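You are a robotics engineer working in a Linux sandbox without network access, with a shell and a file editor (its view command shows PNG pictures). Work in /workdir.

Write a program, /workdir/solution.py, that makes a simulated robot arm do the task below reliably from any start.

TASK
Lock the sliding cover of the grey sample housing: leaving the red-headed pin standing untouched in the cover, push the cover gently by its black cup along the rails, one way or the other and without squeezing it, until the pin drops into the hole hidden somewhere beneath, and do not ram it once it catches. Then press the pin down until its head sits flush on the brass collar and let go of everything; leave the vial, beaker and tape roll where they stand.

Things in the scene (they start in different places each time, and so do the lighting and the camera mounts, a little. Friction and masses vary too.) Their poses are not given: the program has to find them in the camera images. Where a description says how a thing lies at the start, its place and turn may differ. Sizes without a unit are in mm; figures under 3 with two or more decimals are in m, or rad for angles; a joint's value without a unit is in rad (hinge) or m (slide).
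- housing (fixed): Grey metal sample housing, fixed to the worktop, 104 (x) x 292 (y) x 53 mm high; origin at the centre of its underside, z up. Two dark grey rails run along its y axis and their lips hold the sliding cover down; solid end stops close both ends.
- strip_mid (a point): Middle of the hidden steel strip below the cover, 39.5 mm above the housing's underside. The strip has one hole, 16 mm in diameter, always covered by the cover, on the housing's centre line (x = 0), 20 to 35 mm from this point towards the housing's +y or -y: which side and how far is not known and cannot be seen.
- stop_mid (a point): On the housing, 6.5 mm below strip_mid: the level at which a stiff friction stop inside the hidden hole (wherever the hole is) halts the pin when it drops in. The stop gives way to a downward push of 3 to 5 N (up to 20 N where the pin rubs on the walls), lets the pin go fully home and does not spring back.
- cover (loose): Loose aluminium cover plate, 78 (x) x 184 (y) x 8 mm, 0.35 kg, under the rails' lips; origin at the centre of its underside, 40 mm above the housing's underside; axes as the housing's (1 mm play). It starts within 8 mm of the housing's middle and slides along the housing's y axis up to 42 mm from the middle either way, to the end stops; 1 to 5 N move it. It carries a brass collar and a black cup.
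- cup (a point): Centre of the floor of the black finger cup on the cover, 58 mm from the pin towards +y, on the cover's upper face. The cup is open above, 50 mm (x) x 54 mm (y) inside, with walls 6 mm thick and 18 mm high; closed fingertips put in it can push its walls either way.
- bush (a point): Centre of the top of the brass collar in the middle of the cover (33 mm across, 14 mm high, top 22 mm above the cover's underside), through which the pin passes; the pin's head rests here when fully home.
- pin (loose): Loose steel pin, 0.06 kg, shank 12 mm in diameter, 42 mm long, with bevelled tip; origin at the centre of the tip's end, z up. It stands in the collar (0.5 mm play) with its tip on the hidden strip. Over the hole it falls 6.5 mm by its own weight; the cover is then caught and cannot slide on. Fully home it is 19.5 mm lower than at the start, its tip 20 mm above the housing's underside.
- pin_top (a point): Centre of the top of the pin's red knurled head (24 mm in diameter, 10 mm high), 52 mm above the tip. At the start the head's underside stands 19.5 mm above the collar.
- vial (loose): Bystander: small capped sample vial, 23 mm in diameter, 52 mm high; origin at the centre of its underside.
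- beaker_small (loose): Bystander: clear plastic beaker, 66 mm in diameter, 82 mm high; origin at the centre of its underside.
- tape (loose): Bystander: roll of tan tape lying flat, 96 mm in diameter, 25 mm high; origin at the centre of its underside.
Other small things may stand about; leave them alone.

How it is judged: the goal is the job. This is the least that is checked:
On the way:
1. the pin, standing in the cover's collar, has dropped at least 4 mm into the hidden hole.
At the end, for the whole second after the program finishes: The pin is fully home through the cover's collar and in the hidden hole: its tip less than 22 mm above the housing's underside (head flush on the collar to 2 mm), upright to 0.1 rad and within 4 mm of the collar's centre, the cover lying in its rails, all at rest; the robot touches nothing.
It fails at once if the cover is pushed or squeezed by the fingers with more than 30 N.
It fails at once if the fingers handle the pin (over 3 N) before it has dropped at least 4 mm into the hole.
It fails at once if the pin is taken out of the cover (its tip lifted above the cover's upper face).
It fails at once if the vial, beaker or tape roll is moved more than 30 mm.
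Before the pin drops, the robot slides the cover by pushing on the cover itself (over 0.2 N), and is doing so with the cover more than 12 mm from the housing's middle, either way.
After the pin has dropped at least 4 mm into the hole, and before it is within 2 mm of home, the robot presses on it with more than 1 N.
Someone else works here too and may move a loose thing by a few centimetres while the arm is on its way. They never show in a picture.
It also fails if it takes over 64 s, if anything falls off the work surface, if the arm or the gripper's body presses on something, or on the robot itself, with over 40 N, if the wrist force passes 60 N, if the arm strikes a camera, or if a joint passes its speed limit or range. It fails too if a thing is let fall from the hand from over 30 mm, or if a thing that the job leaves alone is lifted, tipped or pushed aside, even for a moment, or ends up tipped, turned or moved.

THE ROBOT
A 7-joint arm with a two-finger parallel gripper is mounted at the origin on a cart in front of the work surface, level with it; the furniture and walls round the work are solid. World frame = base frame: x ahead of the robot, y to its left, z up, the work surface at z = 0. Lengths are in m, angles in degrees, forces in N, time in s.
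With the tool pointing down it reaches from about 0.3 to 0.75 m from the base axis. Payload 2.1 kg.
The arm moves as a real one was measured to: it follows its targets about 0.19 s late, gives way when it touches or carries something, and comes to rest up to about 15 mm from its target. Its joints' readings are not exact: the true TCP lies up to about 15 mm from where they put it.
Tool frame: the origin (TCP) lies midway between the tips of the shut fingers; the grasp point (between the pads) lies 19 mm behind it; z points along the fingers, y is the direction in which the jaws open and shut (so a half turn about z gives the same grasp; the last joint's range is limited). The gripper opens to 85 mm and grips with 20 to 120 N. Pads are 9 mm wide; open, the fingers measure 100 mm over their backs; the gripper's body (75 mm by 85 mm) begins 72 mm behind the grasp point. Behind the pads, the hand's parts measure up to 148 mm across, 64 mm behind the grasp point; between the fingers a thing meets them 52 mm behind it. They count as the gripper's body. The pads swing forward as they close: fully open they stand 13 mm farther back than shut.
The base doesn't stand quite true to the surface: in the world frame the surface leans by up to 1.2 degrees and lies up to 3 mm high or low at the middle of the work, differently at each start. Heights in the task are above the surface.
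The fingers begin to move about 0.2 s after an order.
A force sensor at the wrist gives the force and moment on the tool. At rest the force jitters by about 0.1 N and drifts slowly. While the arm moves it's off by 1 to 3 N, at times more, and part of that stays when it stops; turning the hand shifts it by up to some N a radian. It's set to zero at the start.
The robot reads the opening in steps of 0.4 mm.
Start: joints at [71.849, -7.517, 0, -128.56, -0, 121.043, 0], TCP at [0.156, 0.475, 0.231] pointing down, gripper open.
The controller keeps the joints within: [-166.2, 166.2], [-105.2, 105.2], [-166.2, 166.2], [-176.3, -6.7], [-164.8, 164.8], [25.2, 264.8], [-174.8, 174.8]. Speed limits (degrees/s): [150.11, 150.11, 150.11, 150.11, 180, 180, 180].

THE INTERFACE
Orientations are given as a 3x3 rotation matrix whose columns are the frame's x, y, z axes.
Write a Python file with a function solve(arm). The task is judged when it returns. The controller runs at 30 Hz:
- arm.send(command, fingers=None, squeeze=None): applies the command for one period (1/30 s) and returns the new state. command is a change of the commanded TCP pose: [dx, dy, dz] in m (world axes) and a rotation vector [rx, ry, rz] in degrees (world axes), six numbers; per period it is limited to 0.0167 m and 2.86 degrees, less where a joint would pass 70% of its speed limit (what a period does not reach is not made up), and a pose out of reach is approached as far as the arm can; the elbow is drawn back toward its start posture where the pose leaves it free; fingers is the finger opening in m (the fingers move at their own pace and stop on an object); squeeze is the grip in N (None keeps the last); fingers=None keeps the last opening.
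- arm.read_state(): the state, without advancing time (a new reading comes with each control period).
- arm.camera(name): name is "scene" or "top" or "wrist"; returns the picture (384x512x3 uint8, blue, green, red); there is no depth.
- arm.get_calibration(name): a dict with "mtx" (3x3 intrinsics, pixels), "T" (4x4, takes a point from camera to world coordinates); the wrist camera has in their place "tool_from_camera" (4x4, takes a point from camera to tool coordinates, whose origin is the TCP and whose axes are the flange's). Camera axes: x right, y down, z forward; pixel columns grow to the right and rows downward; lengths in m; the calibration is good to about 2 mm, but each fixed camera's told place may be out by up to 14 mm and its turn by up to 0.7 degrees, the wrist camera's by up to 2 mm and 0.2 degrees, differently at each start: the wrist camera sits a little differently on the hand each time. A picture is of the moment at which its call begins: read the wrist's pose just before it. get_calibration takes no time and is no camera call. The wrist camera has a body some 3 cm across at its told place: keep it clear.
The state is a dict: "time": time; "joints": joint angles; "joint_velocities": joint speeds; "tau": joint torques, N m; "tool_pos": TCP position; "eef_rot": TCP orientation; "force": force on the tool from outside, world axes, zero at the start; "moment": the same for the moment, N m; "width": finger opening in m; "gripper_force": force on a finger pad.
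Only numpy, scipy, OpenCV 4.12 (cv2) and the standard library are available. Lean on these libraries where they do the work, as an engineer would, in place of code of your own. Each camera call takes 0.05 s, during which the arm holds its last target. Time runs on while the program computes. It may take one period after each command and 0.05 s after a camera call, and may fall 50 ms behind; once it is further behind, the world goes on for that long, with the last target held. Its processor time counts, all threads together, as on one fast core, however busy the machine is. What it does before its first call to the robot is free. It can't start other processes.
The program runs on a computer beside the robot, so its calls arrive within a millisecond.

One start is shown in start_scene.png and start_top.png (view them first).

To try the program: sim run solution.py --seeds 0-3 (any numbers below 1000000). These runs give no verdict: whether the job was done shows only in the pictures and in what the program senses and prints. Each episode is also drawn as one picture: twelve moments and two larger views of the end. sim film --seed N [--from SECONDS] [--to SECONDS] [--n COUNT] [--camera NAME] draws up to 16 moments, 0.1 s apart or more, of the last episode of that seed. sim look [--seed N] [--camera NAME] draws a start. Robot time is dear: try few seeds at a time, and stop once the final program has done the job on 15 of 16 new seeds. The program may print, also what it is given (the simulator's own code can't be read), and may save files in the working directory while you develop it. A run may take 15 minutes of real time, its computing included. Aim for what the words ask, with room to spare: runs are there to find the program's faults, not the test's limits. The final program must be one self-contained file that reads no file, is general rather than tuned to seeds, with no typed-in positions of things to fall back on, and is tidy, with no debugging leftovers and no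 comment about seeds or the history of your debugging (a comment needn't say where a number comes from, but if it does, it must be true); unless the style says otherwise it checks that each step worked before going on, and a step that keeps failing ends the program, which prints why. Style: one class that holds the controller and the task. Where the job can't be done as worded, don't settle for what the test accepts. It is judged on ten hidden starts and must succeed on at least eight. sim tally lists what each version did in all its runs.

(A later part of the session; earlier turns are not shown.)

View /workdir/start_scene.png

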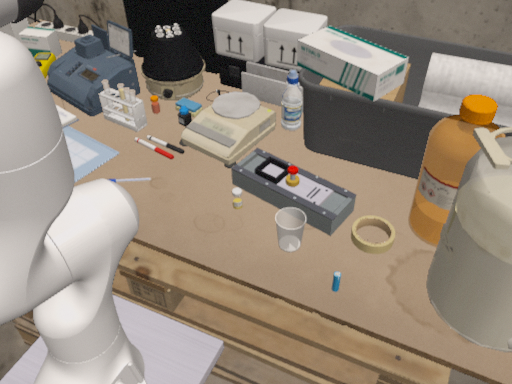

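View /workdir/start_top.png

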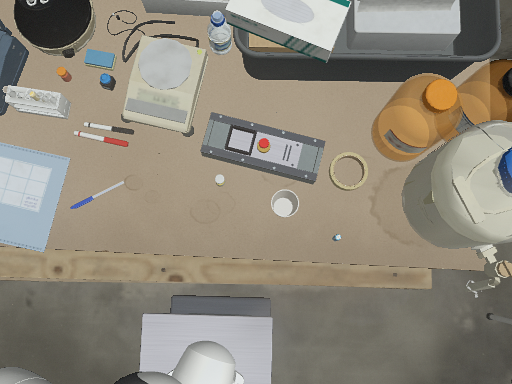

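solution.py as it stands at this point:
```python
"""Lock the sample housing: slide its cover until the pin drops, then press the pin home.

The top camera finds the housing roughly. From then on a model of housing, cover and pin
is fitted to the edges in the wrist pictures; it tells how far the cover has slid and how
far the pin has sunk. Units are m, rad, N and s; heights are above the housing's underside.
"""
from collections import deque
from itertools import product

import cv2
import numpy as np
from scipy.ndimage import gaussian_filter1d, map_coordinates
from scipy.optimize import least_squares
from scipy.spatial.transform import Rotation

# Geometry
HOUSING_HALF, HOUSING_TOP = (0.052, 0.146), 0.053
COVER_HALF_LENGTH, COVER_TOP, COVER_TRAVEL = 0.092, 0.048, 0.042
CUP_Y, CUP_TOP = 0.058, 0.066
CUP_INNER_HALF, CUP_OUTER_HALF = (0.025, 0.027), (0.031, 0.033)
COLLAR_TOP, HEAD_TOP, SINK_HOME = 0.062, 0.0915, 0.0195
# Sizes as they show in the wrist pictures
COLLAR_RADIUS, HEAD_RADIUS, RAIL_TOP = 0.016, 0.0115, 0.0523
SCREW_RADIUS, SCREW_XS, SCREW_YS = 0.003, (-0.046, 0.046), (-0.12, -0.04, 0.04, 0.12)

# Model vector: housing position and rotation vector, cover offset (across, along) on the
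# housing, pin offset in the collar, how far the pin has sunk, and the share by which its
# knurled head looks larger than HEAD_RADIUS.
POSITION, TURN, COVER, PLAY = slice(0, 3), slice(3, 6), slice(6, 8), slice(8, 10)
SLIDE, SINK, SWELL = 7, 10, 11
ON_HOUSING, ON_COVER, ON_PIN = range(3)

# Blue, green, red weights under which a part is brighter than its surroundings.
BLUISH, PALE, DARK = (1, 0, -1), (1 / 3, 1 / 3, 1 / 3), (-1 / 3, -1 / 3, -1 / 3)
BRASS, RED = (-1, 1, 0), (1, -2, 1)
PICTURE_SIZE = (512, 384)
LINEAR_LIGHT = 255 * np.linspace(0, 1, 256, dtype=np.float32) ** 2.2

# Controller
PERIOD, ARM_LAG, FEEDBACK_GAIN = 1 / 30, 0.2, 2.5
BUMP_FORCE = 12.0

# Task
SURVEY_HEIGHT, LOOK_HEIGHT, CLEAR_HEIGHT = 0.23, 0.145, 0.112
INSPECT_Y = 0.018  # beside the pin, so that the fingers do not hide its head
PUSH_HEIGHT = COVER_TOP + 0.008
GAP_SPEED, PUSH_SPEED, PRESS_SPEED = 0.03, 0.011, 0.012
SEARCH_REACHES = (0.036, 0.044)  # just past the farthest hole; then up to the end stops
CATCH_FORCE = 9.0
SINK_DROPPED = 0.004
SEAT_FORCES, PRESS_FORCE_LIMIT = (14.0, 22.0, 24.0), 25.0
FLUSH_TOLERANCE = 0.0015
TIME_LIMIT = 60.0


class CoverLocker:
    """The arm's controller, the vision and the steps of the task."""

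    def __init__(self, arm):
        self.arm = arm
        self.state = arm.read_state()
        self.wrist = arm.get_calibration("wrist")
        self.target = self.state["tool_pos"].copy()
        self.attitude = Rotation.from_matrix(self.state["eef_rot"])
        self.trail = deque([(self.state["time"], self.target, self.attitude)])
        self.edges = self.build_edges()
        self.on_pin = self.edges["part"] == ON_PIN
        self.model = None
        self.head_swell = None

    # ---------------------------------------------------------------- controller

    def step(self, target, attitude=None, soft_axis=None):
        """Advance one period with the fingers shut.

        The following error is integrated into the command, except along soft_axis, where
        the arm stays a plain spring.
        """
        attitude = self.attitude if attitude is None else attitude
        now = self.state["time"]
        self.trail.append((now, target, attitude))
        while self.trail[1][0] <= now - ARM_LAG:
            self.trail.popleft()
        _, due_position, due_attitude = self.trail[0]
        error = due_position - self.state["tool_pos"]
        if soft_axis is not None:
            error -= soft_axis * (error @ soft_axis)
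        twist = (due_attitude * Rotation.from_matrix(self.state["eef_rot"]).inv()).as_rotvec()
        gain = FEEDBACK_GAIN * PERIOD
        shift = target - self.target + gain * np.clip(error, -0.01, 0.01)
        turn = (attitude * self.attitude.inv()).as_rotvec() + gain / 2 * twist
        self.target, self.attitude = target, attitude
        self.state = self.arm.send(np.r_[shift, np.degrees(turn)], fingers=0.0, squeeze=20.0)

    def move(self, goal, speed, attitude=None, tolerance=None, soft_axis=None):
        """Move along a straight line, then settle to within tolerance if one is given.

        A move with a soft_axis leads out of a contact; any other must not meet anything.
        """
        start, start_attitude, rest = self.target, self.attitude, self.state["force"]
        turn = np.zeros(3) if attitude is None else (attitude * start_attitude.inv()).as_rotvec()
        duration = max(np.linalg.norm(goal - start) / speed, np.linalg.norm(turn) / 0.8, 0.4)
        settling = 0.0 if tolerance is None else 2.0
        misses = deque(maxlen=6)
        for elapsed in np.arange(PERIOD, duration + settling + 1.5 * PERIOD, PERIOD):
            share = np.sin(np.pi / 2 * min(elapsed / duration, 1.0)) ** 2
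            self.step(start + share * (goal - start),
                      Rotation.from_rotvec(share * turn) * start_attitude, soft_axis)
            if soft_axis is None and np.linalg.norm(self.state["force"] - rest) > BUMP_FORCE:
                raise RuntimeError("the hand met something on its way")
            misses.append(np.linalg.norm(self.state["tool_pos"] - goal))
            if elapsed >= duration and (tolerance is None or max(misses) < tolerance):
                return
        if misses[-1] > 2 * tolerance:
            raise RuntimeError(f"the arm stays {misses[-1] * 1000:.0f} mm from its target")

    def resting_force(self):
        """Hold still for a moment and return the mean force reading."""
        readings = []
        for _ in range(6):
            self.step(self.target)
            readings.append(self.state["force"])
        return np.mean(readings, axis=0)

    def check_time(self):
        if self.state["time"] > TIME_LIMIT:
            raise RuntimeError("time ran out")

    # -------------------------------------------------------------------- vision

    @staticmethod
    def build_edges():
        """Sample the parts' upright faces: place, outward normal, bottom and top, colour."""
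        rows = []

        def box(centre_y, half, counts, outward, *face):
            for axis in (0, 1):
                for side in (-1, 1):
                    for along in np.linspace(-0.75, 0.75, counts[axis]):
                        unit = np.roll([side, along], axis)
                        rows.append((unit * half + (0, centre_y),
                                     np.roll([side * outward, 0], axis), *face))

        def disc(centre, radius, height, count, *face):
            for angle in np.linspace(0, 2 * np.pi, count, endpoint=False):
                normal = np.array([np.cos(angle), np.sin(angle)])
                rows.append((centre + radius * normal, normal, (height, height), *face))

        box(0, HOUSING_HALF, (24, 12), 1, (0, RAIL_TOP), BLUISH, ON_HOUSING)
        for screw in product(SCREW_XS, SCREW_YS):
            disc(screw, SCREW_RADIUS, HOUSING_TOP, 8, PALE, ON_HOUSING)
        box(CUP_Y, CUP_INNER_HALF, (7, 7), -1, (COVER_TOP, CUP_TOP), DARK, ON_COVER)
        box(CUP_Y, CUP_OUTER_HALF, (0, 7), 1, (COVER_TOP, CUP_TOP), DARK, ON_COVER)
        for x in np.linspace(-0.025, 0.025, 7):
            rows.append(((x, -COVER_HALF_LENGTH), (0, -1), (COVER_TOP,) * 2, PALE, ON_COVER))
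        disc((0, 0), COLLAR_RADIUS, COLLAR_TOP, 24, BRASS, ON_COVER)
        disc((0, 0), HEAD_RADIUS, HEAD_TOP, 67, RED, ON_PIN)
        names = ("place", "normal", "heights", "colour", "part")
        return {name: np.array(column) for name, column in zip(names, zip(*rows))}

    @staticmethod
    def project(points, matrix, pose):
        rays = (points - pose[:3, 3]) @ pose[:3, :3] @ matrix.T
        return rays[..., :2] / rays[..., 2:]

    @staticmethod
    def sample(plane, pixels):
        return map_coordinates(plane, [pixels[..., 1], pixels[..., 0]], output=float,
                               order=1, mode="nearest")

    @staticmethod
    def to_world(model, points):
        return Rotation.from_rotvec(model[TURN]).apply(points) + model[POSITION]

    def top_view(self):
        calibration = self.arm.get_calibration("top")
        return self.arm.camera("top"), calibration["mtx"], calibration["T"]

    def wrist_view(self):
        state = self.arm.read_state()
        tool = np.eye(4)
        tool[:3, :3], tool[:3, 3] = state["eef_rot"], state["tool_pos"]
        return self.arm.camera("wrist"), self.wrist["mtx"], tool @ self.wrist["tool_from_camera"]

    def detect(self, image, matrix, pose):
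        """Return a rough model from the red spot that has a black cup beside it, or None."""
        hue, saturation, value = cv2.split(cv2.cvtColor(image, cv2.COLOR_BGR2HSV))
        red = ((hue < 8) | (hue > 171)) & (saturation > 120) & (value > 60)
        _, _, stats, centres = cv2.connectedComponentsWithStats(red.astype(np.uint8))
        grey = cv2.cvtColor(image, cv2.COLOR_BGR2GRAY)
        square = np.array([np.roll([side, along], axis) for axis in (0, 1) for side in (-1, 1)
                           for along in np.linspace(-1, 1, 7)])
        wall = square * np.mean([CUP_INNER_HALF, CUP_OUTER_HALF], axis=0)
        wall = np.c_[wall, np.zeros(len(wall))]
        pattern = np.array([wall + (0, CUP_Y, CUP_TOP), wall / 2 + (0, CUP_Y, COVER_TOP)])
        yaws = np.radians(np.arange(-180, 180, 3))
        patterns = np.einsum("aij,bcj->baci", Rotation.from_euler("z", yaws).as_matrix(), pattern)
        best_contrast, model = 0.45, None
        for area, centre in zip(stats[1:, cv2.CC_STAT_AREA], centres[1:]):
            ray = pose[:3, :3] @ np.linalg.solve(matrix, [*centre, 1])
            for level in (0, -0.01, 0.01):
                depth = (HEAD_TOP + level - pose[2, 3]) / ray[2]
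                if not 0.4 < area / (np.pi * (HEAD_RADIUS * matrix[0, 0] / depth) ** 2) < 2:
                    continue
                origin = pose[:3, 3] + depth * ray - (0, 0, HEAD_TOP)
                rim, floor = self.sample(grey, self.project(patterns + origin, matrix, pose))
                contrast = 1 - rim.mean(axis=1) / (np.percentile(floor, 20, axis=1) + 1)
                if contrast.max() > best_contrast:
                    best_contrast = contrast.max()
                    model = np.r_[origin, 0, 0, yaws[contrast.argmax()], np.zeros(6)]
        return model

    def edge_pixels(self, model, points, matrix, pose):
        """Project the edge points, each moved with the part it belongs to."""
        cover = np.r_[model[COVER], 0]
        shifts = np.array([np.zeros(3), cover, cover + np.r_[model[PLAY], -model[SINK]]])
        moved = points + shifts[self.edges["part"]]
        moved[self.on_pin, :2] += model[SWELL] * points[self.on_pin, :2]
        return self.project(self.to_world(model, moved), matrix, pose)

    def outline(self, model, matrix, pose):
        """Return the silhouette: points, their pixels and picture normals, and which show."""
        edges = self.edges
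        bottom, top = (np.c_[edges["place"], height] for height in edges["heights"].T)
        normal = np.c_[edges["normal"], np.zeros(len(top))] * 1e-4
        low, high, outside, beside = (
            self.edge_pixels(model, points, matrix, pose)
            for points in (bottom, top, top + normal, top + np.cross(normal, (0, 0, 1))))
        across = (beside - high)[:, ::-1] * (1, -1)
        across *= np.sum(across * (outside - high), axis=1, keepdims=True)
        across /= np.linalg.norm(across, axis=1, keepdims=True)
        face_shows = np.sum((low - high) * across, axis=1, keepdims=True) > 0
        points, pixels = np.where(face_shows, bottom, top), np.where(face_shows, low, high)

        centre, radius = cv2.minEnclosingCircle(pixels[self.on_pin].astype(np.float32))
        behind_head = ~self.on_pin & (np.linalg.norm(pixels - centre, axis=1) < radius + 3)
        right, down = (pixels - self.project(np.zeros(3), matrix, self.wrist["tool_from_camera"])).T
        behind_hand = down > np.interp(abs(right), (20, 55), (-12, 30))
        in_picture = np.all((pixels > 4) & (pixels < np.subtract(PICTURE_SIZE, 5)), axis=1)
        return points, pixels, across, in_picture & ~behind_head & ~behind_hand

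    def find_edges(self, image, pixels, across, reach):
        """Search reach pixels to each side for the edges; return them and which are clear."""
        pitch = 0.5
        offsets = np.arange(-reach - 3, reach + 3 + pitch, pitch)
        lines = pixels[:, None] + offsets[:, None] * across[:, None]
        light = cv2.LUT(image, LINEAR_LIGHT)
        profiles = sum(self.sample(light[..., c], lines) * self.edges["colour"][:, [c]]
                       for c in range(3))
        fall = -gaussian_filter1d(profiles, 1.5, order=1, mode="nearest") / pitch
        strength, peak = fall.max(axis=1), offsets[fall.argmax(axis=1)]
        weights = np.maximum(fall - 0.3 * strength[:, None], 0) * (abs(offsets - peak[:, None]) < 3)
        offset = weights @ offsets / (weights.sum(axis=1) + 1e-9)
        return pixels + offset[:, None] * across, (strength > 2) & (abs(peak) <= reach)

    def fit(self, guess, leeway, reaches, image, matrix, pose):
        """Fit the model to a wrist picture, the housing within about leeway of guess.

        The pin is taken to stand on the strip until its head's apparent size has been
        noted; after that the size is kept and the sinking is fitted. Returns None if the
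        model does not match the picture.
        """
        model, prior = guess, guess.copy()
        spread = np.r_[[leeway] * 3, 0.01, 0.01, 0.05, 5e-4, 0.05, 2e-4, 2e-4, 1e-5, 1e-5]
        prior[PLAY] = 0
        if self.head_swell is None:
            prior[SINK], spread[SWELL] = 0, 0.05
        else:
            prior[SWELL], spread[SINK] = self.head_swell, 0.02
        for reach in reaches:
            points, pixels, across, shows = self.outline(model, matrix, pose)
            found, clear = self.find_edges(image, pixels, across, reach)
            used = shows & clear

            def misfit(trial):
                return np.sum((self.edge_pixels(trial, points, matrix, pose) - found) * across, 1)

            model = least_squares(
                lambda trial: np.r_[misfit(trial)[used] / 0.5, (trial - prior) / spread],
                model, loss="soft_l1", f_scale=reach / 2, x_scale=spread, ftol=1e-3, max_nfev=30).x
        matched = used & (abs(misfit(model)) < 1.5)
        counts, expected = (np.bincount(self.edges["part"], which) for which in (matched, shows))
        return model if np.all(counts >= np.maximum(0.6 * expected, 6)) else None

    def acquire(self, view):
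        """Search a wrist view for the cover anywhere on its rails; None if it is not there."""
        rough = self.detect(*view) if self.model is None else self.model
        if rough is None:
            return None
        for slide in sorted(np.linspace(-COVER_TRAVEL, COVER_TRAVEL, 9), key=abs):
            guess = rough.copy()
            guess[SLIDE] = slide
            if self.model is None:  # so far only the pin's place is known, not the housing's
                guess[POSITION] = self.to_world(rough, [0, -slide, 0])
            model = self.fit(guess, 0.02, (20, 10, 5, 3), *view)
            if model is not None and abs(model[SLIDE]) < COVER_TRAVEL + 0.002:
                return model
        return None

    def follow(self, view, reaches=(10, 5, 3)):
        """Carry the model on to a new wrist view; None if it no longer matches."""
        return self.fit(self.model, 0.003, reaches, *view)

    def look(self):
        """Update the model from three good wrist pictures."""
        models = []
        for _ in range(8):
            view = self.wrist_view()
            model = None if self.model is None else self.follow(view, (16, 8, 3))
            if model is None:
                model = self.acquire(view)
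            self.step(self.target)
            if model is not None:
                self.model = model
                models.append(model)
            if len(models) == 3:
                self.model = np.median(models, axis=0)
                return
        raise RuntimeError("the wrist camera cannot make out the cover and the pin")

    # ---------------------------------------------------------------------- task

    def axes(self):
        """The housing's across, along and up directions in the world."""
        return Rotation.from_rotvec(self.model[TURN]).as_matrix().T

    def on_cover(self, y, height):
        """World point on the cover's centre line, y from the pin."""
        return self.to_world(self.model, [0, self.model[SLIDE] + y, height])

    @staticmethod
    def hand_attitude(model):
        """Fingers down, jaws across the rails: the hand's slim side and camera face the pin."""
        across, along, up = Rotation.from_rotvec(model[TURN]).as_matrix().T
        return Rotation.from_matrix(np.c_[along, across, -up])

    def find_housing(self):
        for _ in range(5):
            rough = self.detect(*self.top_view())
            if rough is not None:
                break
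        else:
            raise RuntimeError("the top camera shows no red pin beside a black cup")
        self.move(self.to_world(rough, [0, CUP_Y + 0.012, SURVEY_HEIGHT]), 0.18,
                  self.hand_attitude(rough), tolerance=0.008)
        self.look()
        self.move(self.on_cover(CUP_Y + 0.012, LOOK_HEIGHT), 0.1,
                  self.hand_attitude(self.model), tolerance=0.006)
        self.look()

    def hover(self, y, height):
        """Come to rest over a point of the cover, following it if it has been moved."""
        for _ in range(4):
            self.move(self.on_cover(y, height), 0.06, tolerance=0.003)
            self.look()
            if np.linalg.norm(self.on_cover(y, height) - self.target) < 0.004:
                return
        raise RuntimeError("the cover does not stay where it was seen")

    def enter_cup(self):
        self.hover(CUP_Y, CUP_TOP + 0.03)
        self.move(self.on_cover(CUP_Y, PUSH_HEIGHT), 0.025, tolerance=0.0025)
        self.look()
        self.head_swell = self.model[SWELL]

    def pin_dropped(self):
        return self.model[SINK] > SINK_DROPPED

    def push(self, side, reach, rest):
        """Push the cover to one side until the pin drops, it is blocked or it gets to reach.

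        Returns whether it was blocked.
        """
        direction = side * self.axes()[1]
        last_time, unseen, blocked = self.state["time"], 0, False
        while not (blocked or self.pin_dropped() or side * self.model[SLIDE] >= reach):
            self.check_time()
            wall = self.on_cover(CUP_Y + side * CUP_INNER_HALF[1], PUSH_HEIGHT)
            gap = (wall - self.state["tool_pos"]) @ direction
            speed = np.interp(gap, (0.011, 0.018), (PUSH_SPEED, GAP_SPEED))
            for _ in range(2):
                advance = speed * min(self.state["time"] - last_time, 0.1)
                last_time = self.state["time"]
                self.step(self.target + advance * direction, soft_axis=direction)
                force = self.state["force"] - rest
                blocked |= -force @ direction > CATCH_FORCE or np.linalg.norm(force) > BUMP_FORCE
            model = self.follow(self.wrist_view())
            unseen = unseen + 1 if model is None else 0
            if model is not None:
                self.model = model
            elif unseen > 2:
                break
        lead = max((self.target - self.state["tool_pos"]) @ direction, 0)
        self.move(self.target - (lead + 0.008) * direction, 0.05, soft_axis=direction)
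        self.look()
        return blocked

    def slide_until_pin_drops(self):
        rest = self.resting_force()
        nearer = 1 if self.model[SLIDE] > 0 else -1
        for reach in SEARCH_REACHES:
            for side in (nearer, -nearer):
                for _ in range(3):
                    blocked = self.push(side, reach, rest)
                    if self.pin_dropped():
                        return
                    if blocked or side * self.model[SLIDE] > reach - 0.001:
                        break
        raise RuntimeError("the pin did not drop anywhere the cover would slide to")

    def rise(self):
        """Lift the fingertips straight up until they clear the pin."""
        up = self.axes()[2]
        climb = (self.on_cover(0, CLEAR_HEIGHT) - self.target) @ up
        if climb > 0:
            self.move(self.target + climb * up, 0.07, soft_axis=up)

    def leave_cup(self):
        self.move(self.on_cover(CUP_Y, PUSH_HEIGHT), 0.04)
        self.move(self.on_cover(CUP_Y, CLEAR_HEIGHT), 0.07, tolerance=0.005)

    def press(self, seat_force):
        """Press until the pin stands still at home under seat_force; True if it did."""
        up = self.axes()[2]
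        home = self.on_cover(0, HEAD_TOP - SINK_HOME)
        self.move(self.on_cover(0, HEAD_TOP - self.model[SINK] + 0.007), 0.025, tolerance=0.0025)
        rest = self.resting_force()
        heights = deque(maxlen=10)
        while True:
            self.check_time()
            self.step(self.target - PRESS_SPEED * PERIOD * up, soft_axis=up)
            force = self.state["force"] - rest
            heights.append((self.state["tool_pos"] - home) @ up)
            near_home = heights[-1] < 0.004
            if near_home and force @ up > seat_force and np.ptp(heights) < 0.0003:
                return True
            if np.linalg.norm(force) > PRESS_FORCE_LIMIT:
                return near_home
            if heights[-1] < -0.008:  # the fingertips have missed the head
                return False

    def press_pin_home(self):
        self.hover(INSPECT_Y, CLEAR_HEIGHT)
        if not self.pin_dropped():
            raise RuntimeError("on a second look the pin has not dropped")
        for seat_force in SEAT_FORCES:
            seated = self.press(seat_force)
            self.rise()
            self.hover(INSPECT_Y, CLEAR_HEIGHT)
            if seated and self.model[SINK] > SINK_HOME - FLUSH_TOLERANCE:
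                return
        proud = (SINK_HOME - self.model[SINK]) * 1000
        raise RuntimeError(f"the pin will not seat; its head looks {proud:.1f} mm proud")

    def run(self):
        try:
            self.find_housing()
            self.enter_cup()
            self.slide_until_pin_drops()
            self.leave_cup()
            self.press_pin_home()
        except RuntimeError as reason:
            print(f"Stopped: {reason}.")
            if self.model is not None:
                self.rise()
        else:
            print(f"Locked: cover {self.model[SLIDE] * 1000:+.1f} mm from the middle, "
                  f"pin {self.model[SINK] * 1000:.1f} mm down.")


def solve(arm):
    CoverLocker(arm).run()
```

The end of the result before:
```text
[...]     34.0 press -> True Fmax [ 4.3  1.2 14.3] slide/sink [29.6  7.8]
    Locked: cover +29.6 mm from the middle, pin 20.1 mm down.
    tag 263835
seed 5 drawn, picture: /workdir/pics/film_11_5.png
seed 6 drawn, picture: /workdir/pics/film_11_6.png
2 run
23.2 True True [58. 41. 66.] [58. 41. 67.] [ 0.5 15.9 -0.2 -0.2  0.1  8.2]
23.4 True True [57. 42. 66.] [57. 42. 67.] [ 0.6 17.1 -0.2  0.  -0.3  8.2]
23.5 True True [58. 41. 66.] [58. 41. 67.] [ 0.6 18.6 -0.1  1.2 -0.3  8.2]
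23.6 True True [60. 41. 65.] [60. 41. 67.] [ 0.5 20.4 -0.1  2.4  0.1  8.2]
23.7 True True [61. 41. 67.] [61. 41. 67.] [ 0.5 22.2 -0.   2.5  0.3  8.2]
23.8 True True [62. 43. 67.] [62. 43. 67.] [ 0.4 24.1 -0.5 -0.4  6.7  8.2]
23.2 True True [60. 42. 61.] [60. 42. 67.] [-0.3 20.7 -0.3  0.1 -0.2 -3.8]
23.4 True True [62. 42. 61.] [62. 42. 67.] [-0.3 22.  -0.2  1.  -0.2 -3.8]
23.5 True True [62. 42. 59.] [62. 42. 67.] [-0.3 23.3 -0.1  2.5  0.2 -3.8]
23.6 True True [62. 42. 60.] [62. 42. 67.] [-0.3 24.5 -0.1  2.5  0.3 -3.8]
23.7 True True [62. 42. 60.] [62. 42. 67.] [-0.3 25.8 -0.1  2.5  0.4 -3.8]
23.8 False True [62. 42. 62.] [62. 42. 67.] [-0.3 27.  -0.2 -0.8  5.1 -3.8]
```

```bash
cd /workdir; sed -i 's/reaches=(10, 5, 3)/reaches=(14, 6, 3)/' solution.py
python3 - <<'E'
s=open('solution.py').read()
s=s.replace("def follow(self, view, reaches=(14, 6, 3)):","def follow(self, view):").replace("0.003, reaches, *view","0.003, (15, 7, 3), *view").replace("self.follow(view, (16, 8, 3))","self.follow(view)")
open('solution.py','w').write(s)
E
rm d/r*.pk; (cat solution.py; echo VERB=0; cat dbg_tail.py) > dbg.py; sim run dbg.py --seeds 7-12
```

```text
seed 7: ran (28.56 s, 0.07 s of it while the program computed)
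  peaks (forces smoothed over 0.04 s; joint_speed as a share of its limit): {'wrist_N': 15.62, 'joint_speed': 0.22}
  printed:
    10.4 enter_cup -> None Fmax [1.8 1.2 1.8] slide/sink [-4.1 -0. ]
    14.2 push -> False Fmax [2.1 1.8 1.8] slide/sink [-24.4   6.9]
    16.8 leave_cup -> None Fmax [1.3 1.6 1.5] slide/sink [-24.4   6.9]
    25.2 press -> True Fmax [ 4.1  0.9 14.3] slide/sink [-24.4   6.4]
    Locked: cover -24.3 mm from the middle, pin 19.9 mm down.
    tag 245865
seed 8: ran (28.43 s, 0.05 s of it while the program computed)
  peaks (forces smoothed over 0.04 s; joint_speed as a share of its limit): {'wrist_N': 15.36, 'joint_speed': 0.26}
  printed:
    11.1 enter_cup -> None Fmax [1.4 1.6 1.4] slide/sink [-5.3 -0. ]
    16.0 push -> False Fmax [1.3 1.7 1.8] slide/sink [-34.1   6.8]
    18.3 leave_cup -> None Fmax [1.  1.5 2.3] slide/sink [-34.1   6.8]
    25.1 press -> True Fmax [ 4.3  1.2 14. ] slide/sink [-34.4   6. ]
    Locked: cover -34.3 mm from the middle, pin 19.3 mm down.
    tag 249250
seed 9: ran (27.42 s, 0.06 s of it while the program computed)
  peaks (forces smoothed over 0.04 s; joint_speed as a share of its limit): {'wrist_N': 15.14, 'joint_speed': 0.26}
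  printed:
    10.5 enter_cup -> None Fmax [1.1 2.4 1.8] slide/sink [-8.1 -0. ]
    14.9 push -> False Fmax [1.3 1.4 1.3] slide/sink [-35.1   6.6]
    17.1 leave_cup -> None Fmax [1.  1.7 1.1] slide/sink [-35.1   6.6]
    24.1 press -> True Fmax [ 3.2  1.  14. ] slide/sink [-35.4   5.8]
    Locked: cover -35.2 mm from the middle, pin 19.1 mm down.
    tag 260220
seed 10: ran (36.54 s, 0.06 s of it while the program computed)
  peaks (forces smoothed over 0.04 s; joint_speed as a share of its limit): {'wrist_N': 15.22, 'joint_speed': 0.21}
  printed:
    9.5 enter_cup -> None Fmax [1.1 1.6 1.6] slide/sink [ 1. -0.]
    15.1 push -> False Fmax [1.9 2.  2.4] slide/sink [39.2  0.2]
    23.0 push -> False Fmax [1.3 1.6 1.2] slide/sink [-28.9   6.9]
    25.7 leave_cup -> None Fmax [1.7 1.8 1.4] slide/sink [-28.9   6.9]
    33.2 press -> True Fmax [ 3.6  0.8 13.9] slide/sink [-29.4   5.6]
    Locked: cover -29.3 mm from the middle, pin 19.4 mm down.
    tag 273133
seed 11: ran (36.3 s)
  peaks (forces smoothed over 0.04 s; joint_speed as a share of its limit): {'wrist_N': 14.75, 'joint_speed': 0.2}
  printed:
    11.3 enter_cup -> None Fmax [1.6 1.9 1.4] slide/sink [2.5 0. ]
    16.6 push -> False Fmax [0.9 1.9 2.4] slide/sink [38.4 -0.3]
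    23.8 push -> False Fmax [1.8 2.1 1.9] slide/sink [-21.5   7.4]
    26.0 leave_cup -> None Fmax [1.8 1.3 1.7] slide/sink [-21.5   7.4]
    33.0 press -> True Fmax [ 1.7  1.2 14.3] slide/sink [-21.7   6.2]
    Locked: cover -21.6 mm from the middle, pin 20.0 mm down.
    tag 226643
seed 12: ran (27.42 s)
  peaks (forces smoothed over 0.04 s; joint_speed as a share of its limit): {'wrist_N': 16.15, 'joint_speed': 0.21}
  printed:
    10.3 enter_cup -> None Fmax [1.6 1.1 1.8] slide/sink [-6.5 -0. ]
    13.9 push -> False Fmax [1.7 1.6 1.1] slide/sink [-22.    6.3]
    16.1 leave_cup -> None Fmax [1.4 1.4 2.3] slide/sink [-22.    6.3]
    24.0 press -> True Fmax [ 5.5  1.1 14. ] slide/sink [-21.9   5.2]
    Locked: cover -21.0 mm from the middle, pin 19.0 mm down.
    tag 223267
seed 7 drawn, picture: /workdir/pics/film_17_7.png
seed 8 drawn, picture: /workdir/pics/film_17_8.png
seed 9 drawn, picture: /workdir/pics/film_17_9.png
seed 10 drawn, picture: /workdir/pics/film_17_10.png
seed 11 drawn, picture: /workdir/pics/film_17_11.png
seed 12 drawn, picture: /workdir/pics/film_17_12.png
6 run
```

```bash
cd /workdir; python3 - <<'E'
s=open('solution.py').read()
def R(a,b):
    global s
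    assert a in s,a
    s=s.replace(a,b)
R('''        if not self.pin_dropped():
            raise RuntimeError("on a second look the pin has not dropped")
''','')
R('''        for _ in range(4):
''','''        for _ in range(4):
            self.check_time()
''')
R('''    def enter_cup(self):
''','''    def enter_cup(self):
        """Put the shut fingertips into the cup and note how large the standing head looks."""
''')
R('''    def find_housing(self):
''','''    def find_housing(self):
        """Spot the housing from above, then measure it with the wrist camera."""
''')
R('''    def slide_until_pin_drops(self):
''','''    def slide_until_pin_drops(self):
        """Search the nearer side first; take up again a push that broke off early."""
''')
R('''    def press_pin_home(self):
''','''    def press_pin_home(self):
        """Press, lift off and look; press harder if the head is not flush."""
''')
open('solution.py','w').write(s)
E
awk 'length>100' solution.py; sed -n '1,115p;275,440p' solution.py; sim run solution.py --seeds 100-107
```

```text
"""Lock the sample housing: slide its cover until the pin drops, then press the pin home.

The top camera finds the housing roughly. From then on a model of housing, cover and pin
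is fitted to the edges in the wrist pictures; it tells how far the cover has slid and how
far the pin has sunk. Units are m, rad, N and s; heights are above the housing's underside.
"""
from collections import deque
from itertools import product

import cv2
import numpy as np
from scipy.ndimage import gaussian_filter1d, map_coordinates
from scipy.optimize import least_squares
from scipy.spatial.transform import Rotation

# Geometry
HOUSING_HALF, HOUSING_TOP = (0.052, 0.146), 0.053
COVER_HALF_LENGTH, COVER_TOP, COVER_TRAVEL = 0.092, 0.048, 0.042
CUP_Y, CUP_TOP = 0.058, 0.066
CUP_INNER_HALF, CUP_OUTER_HALF = (0.025, 0.027), (0.031, 0.033)
COLLAR_TOP, HEAD_TOP, SINK_HOME = 0.062, 0.0915, 0.0195
# Sizes as they show in the wrist pictures
COLLAR_RADIUS, HEAD_RADIUS, RAIL_TOP = 0.016, 0.0115, 0.0523
SCREW_RADIUS, SCREW_XS, SCREW_YS = 0.003, (-0.046, 0.046), (-0.12, -0.04, 0.04, 0.12)

# Model vector: housing position and rotation vector, cover offset (across, along) on the
# housing, pin offset in the collar, how far the pin has sunk, and the share by which its
# knurled head looks larger than HEAD_RADIUS.
POSITION, TURN, COVER, PLAY = slice(0, 3), slice(3, 6), slice(6, 8), slice(8, 10)
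SLIDE, SINK, SWELL = 7, 10, 11
ON_HOUSING, ON_COVER, ON_PIN = range(3)

# Blue, green, red weights under which a part is brighter than its surroundings.
BLUISH, PALE, DARK = (1, 0, -1), (1 / 3, 1 / 3, 1 / 3), (-1 / 3, -1 / 3, -1 / 3)
BRASS, RED = (-1, 1, 0), (1, -2, 1)
PICTURE_SIZE = (512, 384)
LINEAR_LIGHT = 255 * np.linspace(0, 1, 256, dtype=np.float32) ** 2.2

# Controller
PERIOD, ARM_LAG, FEEDBACK_GAIN = 1 / 30, 0.2, 2.5
BUMP_FORCE = 12.0

# Task
SURVEY_HEIGHT, LOOK_HEIGHT, CLEAR_HEIGHT = 0.23, 0.145, 0.112
INSPECT_Y = 0.018  # beside the pin, so that the fingers do not hide its head
PUSH_HEIGHT = COVER_TOP + 0.008
GAP_SPEED, PUSH_SPEED, PRESS_SPEED = 0.03, 0.011, 0.012
SEARCH_REACHES = (0.036, 0.044)  # just past the farthest hole; then up to the end stops
CATCH_FORCE = 9.0
SINK_DROPPED = 0.004
SEAT_FORCES, PRESS_FORCE_LIMIT = (14.0, 22.0, 24.0), 25.0
FLUSH_TOLERANCE = 0.0015
TIME_LIMIT = 60.0


class CoverLocker:
    """The arm's controller, the vision and the steps of the task."""

    def __init__(self, arm):
        self.arm = arm
        self.state = arm.read_state()
        self.wrist = arm.get_calibration("wrist")
        self.target = self.state["tool_pos"].copy()
        self.attitude = Rotation.from_matrix(self.state["eef_rot"])
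        self.trail = deque([(self.state["time"], self.target, self.attitude)])
        self.edges = self.build_edges()
        self.on_pin = self.edges["part"] == ON_PIN
        self.model = None
        self.head_swell = None

    # ---------------------------------------------------------------- controller

    def step(self, target, attitude=None, soft_axis=None):
        """Advance one period with the fingers shut.

        The following error is integrated into the command, except along soft_axis, where
        the arm stays a plain spring.
        """
        attitude = self.attitude if attitude is None else attitude
        now = self.state["time"]
        self.trail.append((now, target, attitude))
        while self.trail[1][0] <= now - ARM_LAG:
            self.trail.popleft()
        _, due_position, due_attitude = self.trail[0]
        error = due_position - self.state["tool_pos"]
        if soft_axis is not None:
            error -= soft_axis * (error @ soft_axis)
        twist = (due_attitude * Rotation.from_matrix(self.state["eef_rot"]).inv()).as_rotvec()
        gain = FEEDBACK_GAIN * PERIOD
        shift = target - self.target + gain * np.clip(error, -0.01, 0.01)
        turn = (attitude * self.attitude.inv()).as_rotvec() + gain / 2 * twist
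        self.target, self.attitude = target, attitude
        self.state = self.arm.send(np.r_[shift, np.degrees(turn)], fingers=0.0, squeeze=20.0)

    def move(self, goal, speed, attitude=None, tolerance=None, soft_axis=None):
        """Move along a straight line, then settle to within tolerance if one is given.

        A move with a soft_axis leads out of a contact; any other must not meet anything.
        """
        start, start_attitude, rest = self.target, self.attitude, self.state["force"]
        turn = np.zeros(3) if attitude is None else (attitude * start_attitude.inv()).as_rotvec()
        duration = max(np.linalg.norm(goal - start) / speed, np.linalg.norm(turn) / 0.8, 0.4)
        settling = 0.0 if tolerance is None else 2.0
        misses = deque(maxlen=6)
        for elapsed in np.arange(PERIOD, duration + settling + 1.5 * PERIOD, PERIOD):
            share = np.sin(np.pi / 2 * min(elapsed / duration, 1.0)) ** 2
            self.step(start + share * (goal - start),
                      Rotation.from_rotvec(share * turn) * start_attitude, soft_axis)
            if soft_axis is None and np.linalg.norm(self.state["force"] - rest) > BUMP_FORCE:
                raise RuntimeError("the hand met something on its way")
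            misses.append(np.linalg.norm(self.state["tool_pos"] - goal))
            if elapsed >= duration and (tolerance is None or max(misses) < tolerance):
                return
        if misses[-1] > 2 * tolerance:
            raise RuntimeError(f"the arm stays {misses[-1] * 1000:.0f} mm from its target")
            def misfit(trial):
                return np.sum((self.edge_pixels(trial, points, matrix, pose) - found) * across, 1)

            model = least_squares(
                lambda trial: np.r_[misfit(trial)[used] / 0.5, (trial - prior) / spread],
                model, loss="soft_l1", f_scale=reach / 2, x_scale=spread, ftol=1e-3, max_nfev=30).x
        matched = used & (abs(misfit(model)) < 1.5)
        counts, expected = (np.bincount(self.edges["part"], which) for which in (matched, shows))
        return model if np.all(counts >= np.maximum(0.6 * expected, 6)) else None

    def acquire(self, view):
        """Search a wrist view for the cover anywhere on its rails; None if it is not there."""
        rough = self.detect(*view) if self.model is None else self.model
        if rough is None:
            return None
        for slide in sorted(np.linspace(-COVER_TRAVEL, COVER_TRAVEL, 9), key=abs):
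            guess = rough.copy()
            guess[SLIDE] = slide
            if self.model is None:  # so far only the pin's place is known, not the housing's
                guess[POSITION] = self.to_world(rough, [0, -slide, 0])
            model = self.fit(guess, 0.02, (20, 10, 5, 3), *view)
            if model is not None and abs(model[SLIDE]) < COVER_TRAVEL + 0.002:
                return model
        return None

    def follow(self, view):
        """Carry the model on to a new wrist view; None if it no longer matches."""
        return self.fit(self.model, 0.003, (15, 7, 3), *view)

    def look(self):
        """Update the model from three good wrist pictures."""
        models = []
        for _ in range(8):
            view = self.wrist_view()
            model = None if self.model is None else self.follow(view)
            if model is None:
                model = self.acquire(view)
            self.step(self.target)
            if model is not None:
                self.model = model
                models.append(model)
            if len(models) == 3:
                self.model = np.median(models, axis=0)
                return
        raise RuntimeError("the wrist camera cannot make out the cover and the pin")

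    # ---------------------------------------------------------------------- task

    def axes(self):
        """The housing's across, along and up directions in the world."""
        return Rotation.from_rotvec(self.model[TURN]).as_matrix().T

    def on_cover(self, y, height):
        """World point on the cover's centre line, y from the pin."""
        return self.to_world(self.model, [0, self.model[SLIDE] + y, height])

    @staticmethod
    def hand_attitude(model):
        """Fingers down, jaws across the rails: the hand's slim side and camera face the pin."""
        across, along, up = Rotation.from_rotvec(model[TURN]).as_matrix().T
        return Rotation.from_matrix(np.c_[along, across, -up])

    def find_housing(self):
        """Spot the housing from above, then measure it with the wrist camera."""
        for _ in range(5):
            rough = self.detect(*self.top_view())
            if rough is not None:
                break
        else:
            raise RuntimeError("the top camera shows no red pin beside a black cup")
        self.move(self.to_world(rough, [0, CUP_Y + 0.012, SURVEY_HEIGHT]), 0.18,
                  self.hand_attitude(rough), tolerance=0.008)
        self.look()
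        self.move(self.on_cover(CUP_Y + 0.012, LOOK_HEIGHT), 0.1,
                  self.hand_attitude(self.model), tolerance=0.006)
        self.look()

    def hover(self, y, height):
        """Come to rest over a point of the cover, following it if it has been moved."""
        for _ in range(4):
            self.check_time()
            self.move(self.on_cover(y, height), 0.06, tolerance=0.003)
            self.look()
            if np.linalg.norm(self.on_cover(y, height) - self.target) < 0.004:
                return
        raise RuntimeError("the cover does not stay where it was seen")

    def enter_cup(self):
        """Put the shut fingertips into the cup and note how large the standing head looks."""
        self.hover(CUP_Y, CUP_TOP + 0.03)
        self.move(self.on_cover(CUP_Y, PUSH_HEIGHT), 0.025, tolerance=0.0025)
        self.look()
        self.head_swell = self.model[SWELL]

    def pin_dropped(self):
        return self.model[SINK] > SINK_DROPPED

    def push(self, side, reach, rest):
        """Push the cover to one side until the pin drops, it is blocked or it gets to reach.

        Returns whether it was blocked.
        """
        direction = side * self.axes()[1]
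        last_time, unseen, blocked = self.state["time"], 0, False
        while not (blocked or self.pin_dropped() or side * self.model[SLIDE] >= reach):
            self.check_time()
            wall = self.on_cover(CUP_Y + side * CUP_INNER_HALF[1], PUSH_HEIGHT)
            gap = (wall - self.state["tool_pos"]) @ direction
            speed = np.interp(gap, (0.011, 0.018), (PUSH_SPEED, GAP_SPEED))
            for _ in range(2):
                advance = speed * min(self.state["time"] - last_time, 0.1)
                last_time = self.state["time"]
                self.step(self.target + advance * direction, soft_axis=direction)
                force = self.state["force"] - rest
                blocked |= -force @ direction > CATCH_FORCE or np.linalg.norm(force) > BUMP_FORCE
            model = self.follow(self.wrist_view())
            unseen = unseen + 1 if model is None else 0
            if model is not None:
                self.model = model
            elif unseen > 2:
                break
        lead = max((self.target - self.state["tool_pos"]) @ direction, 0)
        self.move(self.target - (lead + 0.008) * direction, 0.05, soft_axis=direction)
        self.look()
        return blocked

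    def slide_until_pin_drops(self):
        """Search the nearer side first; take up again a push that broke off early."""
        rest = self.resting_force()
        nearer = 1 if self.model[SLIDE] > 0 else -1
        for reach in SEARCH_REACHES:
            for side in (nearer, -nearer):
                for _ in range(3):
                    blocked = self.push(side, reach, rest)
                    if self.pin_dropped():
                        return
                    if blocked or side * self.model[SLIDE] > reach - 0.001:
                        break
        raise RuntimeError("the pin did not drop anywhere the cover would slide to")

    def rise(self):
        """Lift the fingertips straight up until they clear the pin."""
        up = self.axes()[2]
        climb = (self.on_cover(0, CLEAR_HEIGHT) - self.target) @ up
        if climb > 0:
            self.move(self.target + climb * up, 0.07, soft_axis=up)

    def leave_cup(self):
        self.move(self.on_cover(CUP_Y, PUSH_HEIGHT), 0.04)
        self.move(self.on_cover(CUP_Y, CLEAR_HEIGHT), 0.07, tolerance=0.005)

    def press(self, seat_force):
        """Press until the pin stands still at home under seat_force; True if it did."""
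        up = self.axes()[2]
        home = self.on_cover(0, HEAD_TOP - SINK_HOME)
        self.move(self.on_cover(0, HEAD_TOP - self.model[SINK] + 0.007), 0.025, tolerance=0.0025)
        rest = self.resting_force()
        heights = deque(maxlen=10)
        while True:
            self.check_time()
            self.step(self.target - PRESS_SPEED * PERIOD * up, soft_axis=up)
            force = self.state["force"] - rest
            heights.append((self.state["tool_pos"] - home) @ up)
            near_home = heights[-1] < 0.004
            if near_home and force @ up > seat_force and np.ptp(heights) < 0.0003:
                return True
seed 100: ran (26.83 s)
  peaks (forces smoothed over 0.04 s; joint_speed as a share of its limit): {'wrist_N': 15.51, 'joint_speed': 0.21}
  printed:
    Locked: cover +29.3 mm from the middle, pin 19.7 mm down.
seed 101: ran (39.45 s)
  peaks (forces smoothed over 0.04 s; joint_speed as a share of its limit): {'wrist_N': 15.47, 'joint_speed': 0.24}
  printed:
    Locked: cover +33.4 mm from the middle, pin 20.4 mm down.
seed 102: ran (27.28 s)
  peaks (forces smoothed over 0.04 s; joint_speed as a share of its limit): {'wrist_N': 15.84, 'joint_speed': 0.22}
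  printed:
    Locked: cover +27.7 mm from the middle, pin 20.4 mm down.
seed 103: ran (30.0 s)
  peaks (forces smoothed over 0.04 s; joint_speed as a share of its limit): {'wrist_N': 15.25, 'joint_speed': 0.27}
  printed:
    Locked: cover -25.5 mm from the middle, pin 20.0 mm down.
seed 104: ran (36.65 s)
  peaks (forces smoothed over 0.04 s; joint_speed as a share of its limit): {'wrist_N': 15.61, 'joint_speed': 0.21}
  printed:
    Locked: cover -26.0 mm from the middle, pin 19.5 mm down.
seed 105: ran (28.13 s)
  peaks (forces smoothed over 0.04 s; joint_speed as a share of its limit): {'wrist_N': 15.33, 'joint_speed': 0.25}
  printed:
    Locked: cover -25.8 mm from the middle, pin 19.6 mm down.
seed 106: ran (35.75 s)
  peaks (forces smoothed over 0.04 s; joint_speed as a share of its limit): {'wrist_N': 14.71, 'joint_speed': 0.24}
  printed:
    Locked: cover -30.5 mm from the middle, pin 19.8 mm down.
seed 107: ran (29.87 s)
  peaks (forces smoothed over 0.04 s; joint_speed as a share of its limit): {'wrist_N': 14.59, 'joint_speed': 0.26}
  printed:
    Locked: cover -32.5 mm from the middle, pin 19.8 mm down.
seed 100 drawn, picture: /workdir/pics/film_25_100.png
seed 101 drawn, picture: /workdir/pics/film_25_101.png
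seed 102 drawn, picture: /workdir/pics/film_25_102.png
seed 103 drawn, picture: /workdir/pics/film_25_103.png
seed 104 drawn, picture: /workdir/pics/film_25_104.png
seed 105 drawn, picture: /workdir/pics/film_25_105.png
seed 106 drawn, picture: /workdir/pics/film_25_106.png
seed 107 drawn, picture: /workdir/pics/film_25_107.png
8 run
```

```bash
cd /workdir; sim run solution.py --seeds 108-115 | grep -v drawn; sim tally; python3 -c "
import cv2,glob,numpy as np
A=[];B=[]
for s in range(100,116):
    i=cv2.imread(glob.glob(f'pics/film_*_{s}.png')[0])
    a=cv2.resize(i[820:980,190:370],None,fx=2,fy=2,interpolation=cv2.INTER_CUBIC);cv2.putText(a,str(s),(5,22),0,.7,(0,255,255),2);A.append(a)
    b=cv2.resize(np.hstack([i[60:185,60:245],i[510:635,960:1145]]),None,fx=1.4,fy=1.4,interpolation=cv2.INTER_CUBIC);cv2.putText(b,str(s),(5,20),0,.6,(0,255,255),2);B.append(b)
g=lambda L:np.vstack([np.hstack(L[k:k+4]) for k in range(0,16,4)])
cv2.imwrite('m.png',g(A));cv2.imwrite('m2.png',g(B))"
```

View /workdir/m.png

View /workdir/m2.png

```text
seed 108: ran (36.48 s)
  peaks (forces smoothed over 0.04 s; joint_speed as a share of its limit): {'wrist_N': 15.72, 'joint_speed': 0.23}
  printed:
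    Locked: cover +22.0 mm from the middle, pin 20.2 mm down.
seed 109: ran (28.68 s)
  peaks (forces smoothed over 0.04 s; joint_speed as a share of its limit): {'wrist_N': 16.14, 'joint_speed': 0.23}
  printed:
    Locked: cover +22.4 mm from the middle, pin 19.9 mm down.
seed 110: ran (29.53 s)
  peaks (forces smoothed over 0.04 s; joint_speed as a share of its limit): {'wrist_N': 14.92, 'joint_speed': 0.24}
  printed:
    Locked: cover -33.7 mm from the middle, pin 20.2 mm down.
seed 111: ran (39.13 s)
  peaks (forces smoothed over 0.04 s; joint_speed as a share of its limit): {'wrist_N': 16.02, 'joint_speed': 0.24}
  printed:
    Locked: cover +21.8 mm from the middle, pin 20.3 mm down.
seed 112: ran (34.23 s)
  peaks (forces smoothed over 0.04 s; joint_speed as a share of its limit): {'wrist_N': 16.22, 'joint_speed': 0.2}
  printed:
    Locked: cover -31.0 mm from the middle, pin 19.4 mm down.
seed 113: ran (37.0 s)
  peaks (forces smoothed over 0.04 s; joint_speed as a share of its limit): {'wrist_N': 15.68, 'joint_speed': 0.25}
  printed:
    Locked: cover +35.4 mm from the middle, pin 20.2 mm down.
seed 114: ran (28.43 s)
  peaks (forces smoothed over 0.04 s; joint_speed as a share of its limit): {'wrist_N': 16.03, 'joint_speed': 0.26}
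  printed:
    Locked: cover +30.1 mm from the middle, pin 19.7 mm down.
seed 115: ran (38.43 s)
  peaks (forces smoothed over 0.04 s; joint_speed as a share of its limit): {'wrist_N': 16.86, 'joint_speed': 0.26}
  printed:
    Locked: cover +21.6 mm from the middle, pin 19.9 mm down.
8 run
version 1, p0.py: 1 runs, on seeds 1; peak wrist force 0 N, highest fall 0 mm, largest shift of a thing to be left alone 0 mm
version 2, p1.py: 2 runs, on seeds 1-2; peak wrist force 1 N, highest fall 0 mm, largest shift of a thing to be left alone 0 mm
version 3, dbg.py: 2 runs, on seeds 1-2; peak wrist force 14 N, highest fall 2 mm, largest shift of a thing to be left alone 0 mm
version 4, dbg.py: 4 runs, on seeds 3-6; peak wrist force 14 N, highest fall 2 mm, largest shift of a thing to be left alone 0 mm
version 5, dbg.py: 2 runs, on seeds 5-6; peak wrist force 16 N, highest fall 1 mm, largest shift of a thing to be left alone 0 mm
version 6, dbg.py: 6 runs, on seeds 7-12; peak wrist force 16 N, highest fall 2 mm, largest shift of a thing to be left alone 0 mm
version 7, solution.py as it stands: 16 runs, on seeds 100-115; peak wrist force 17 N, highest fall 2 mm, largest shift of a thing to be left alone 0 mm
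```

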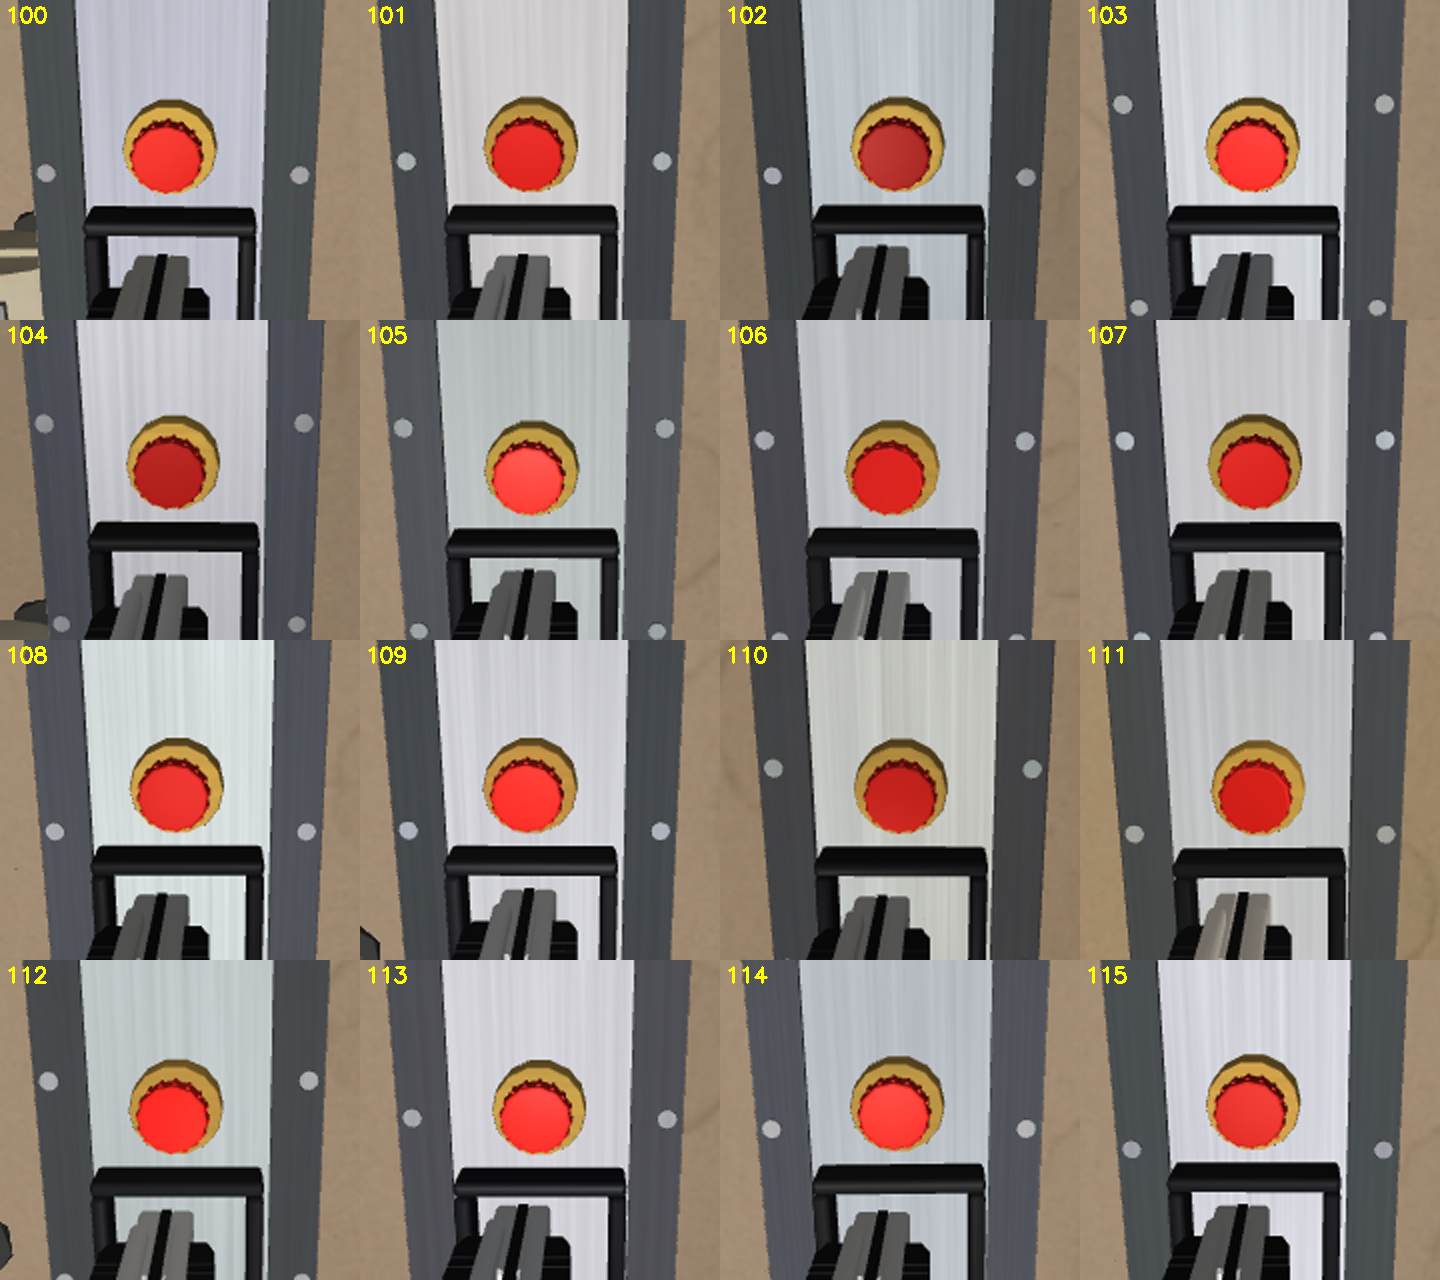

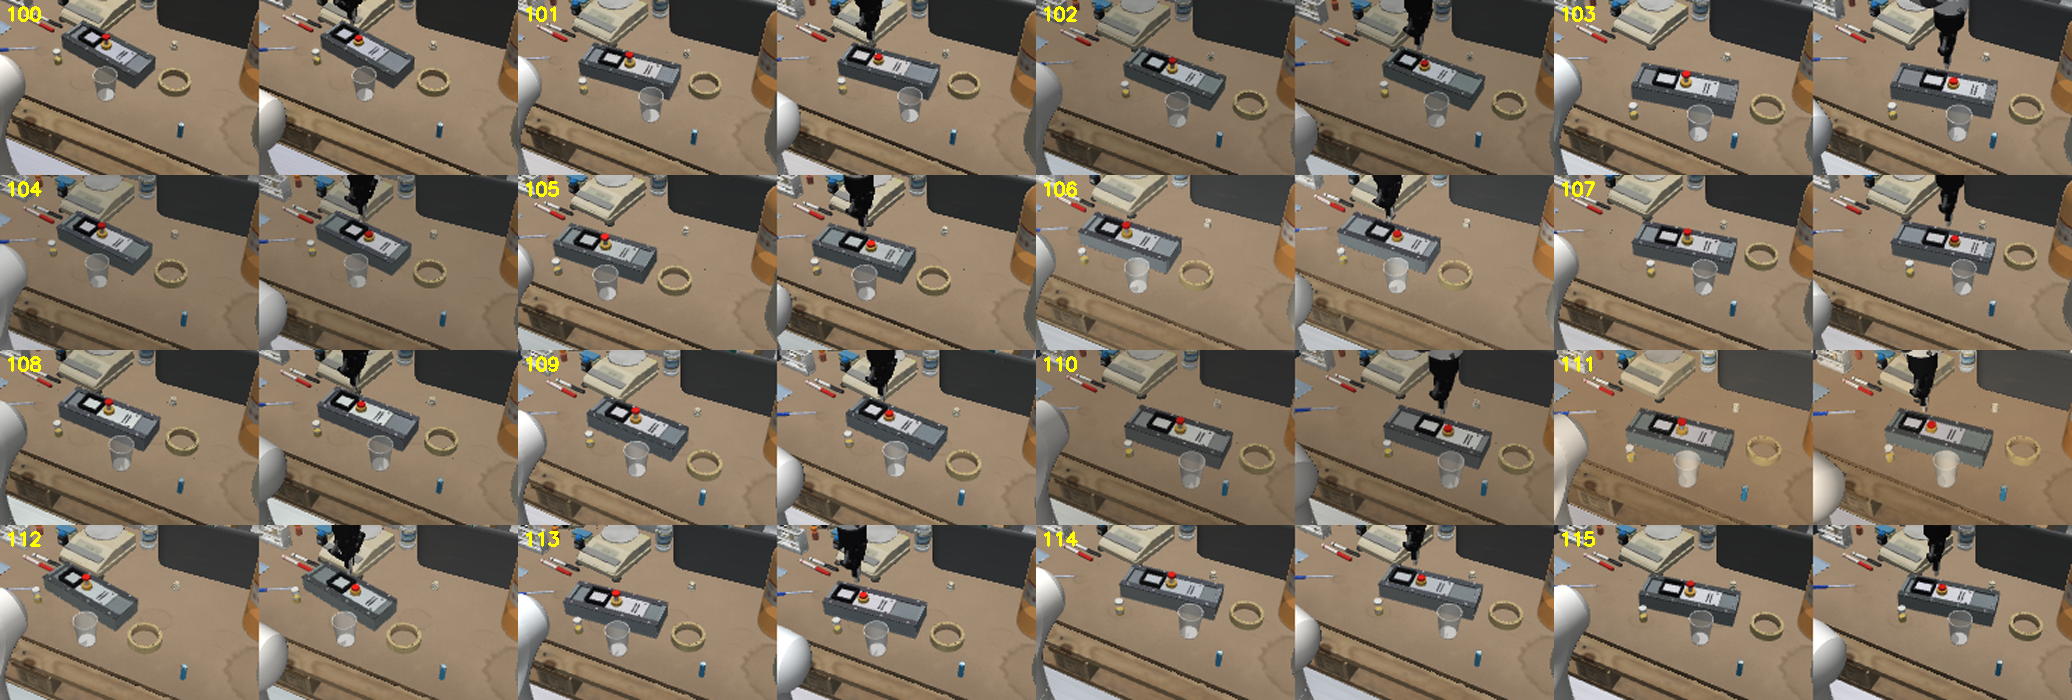

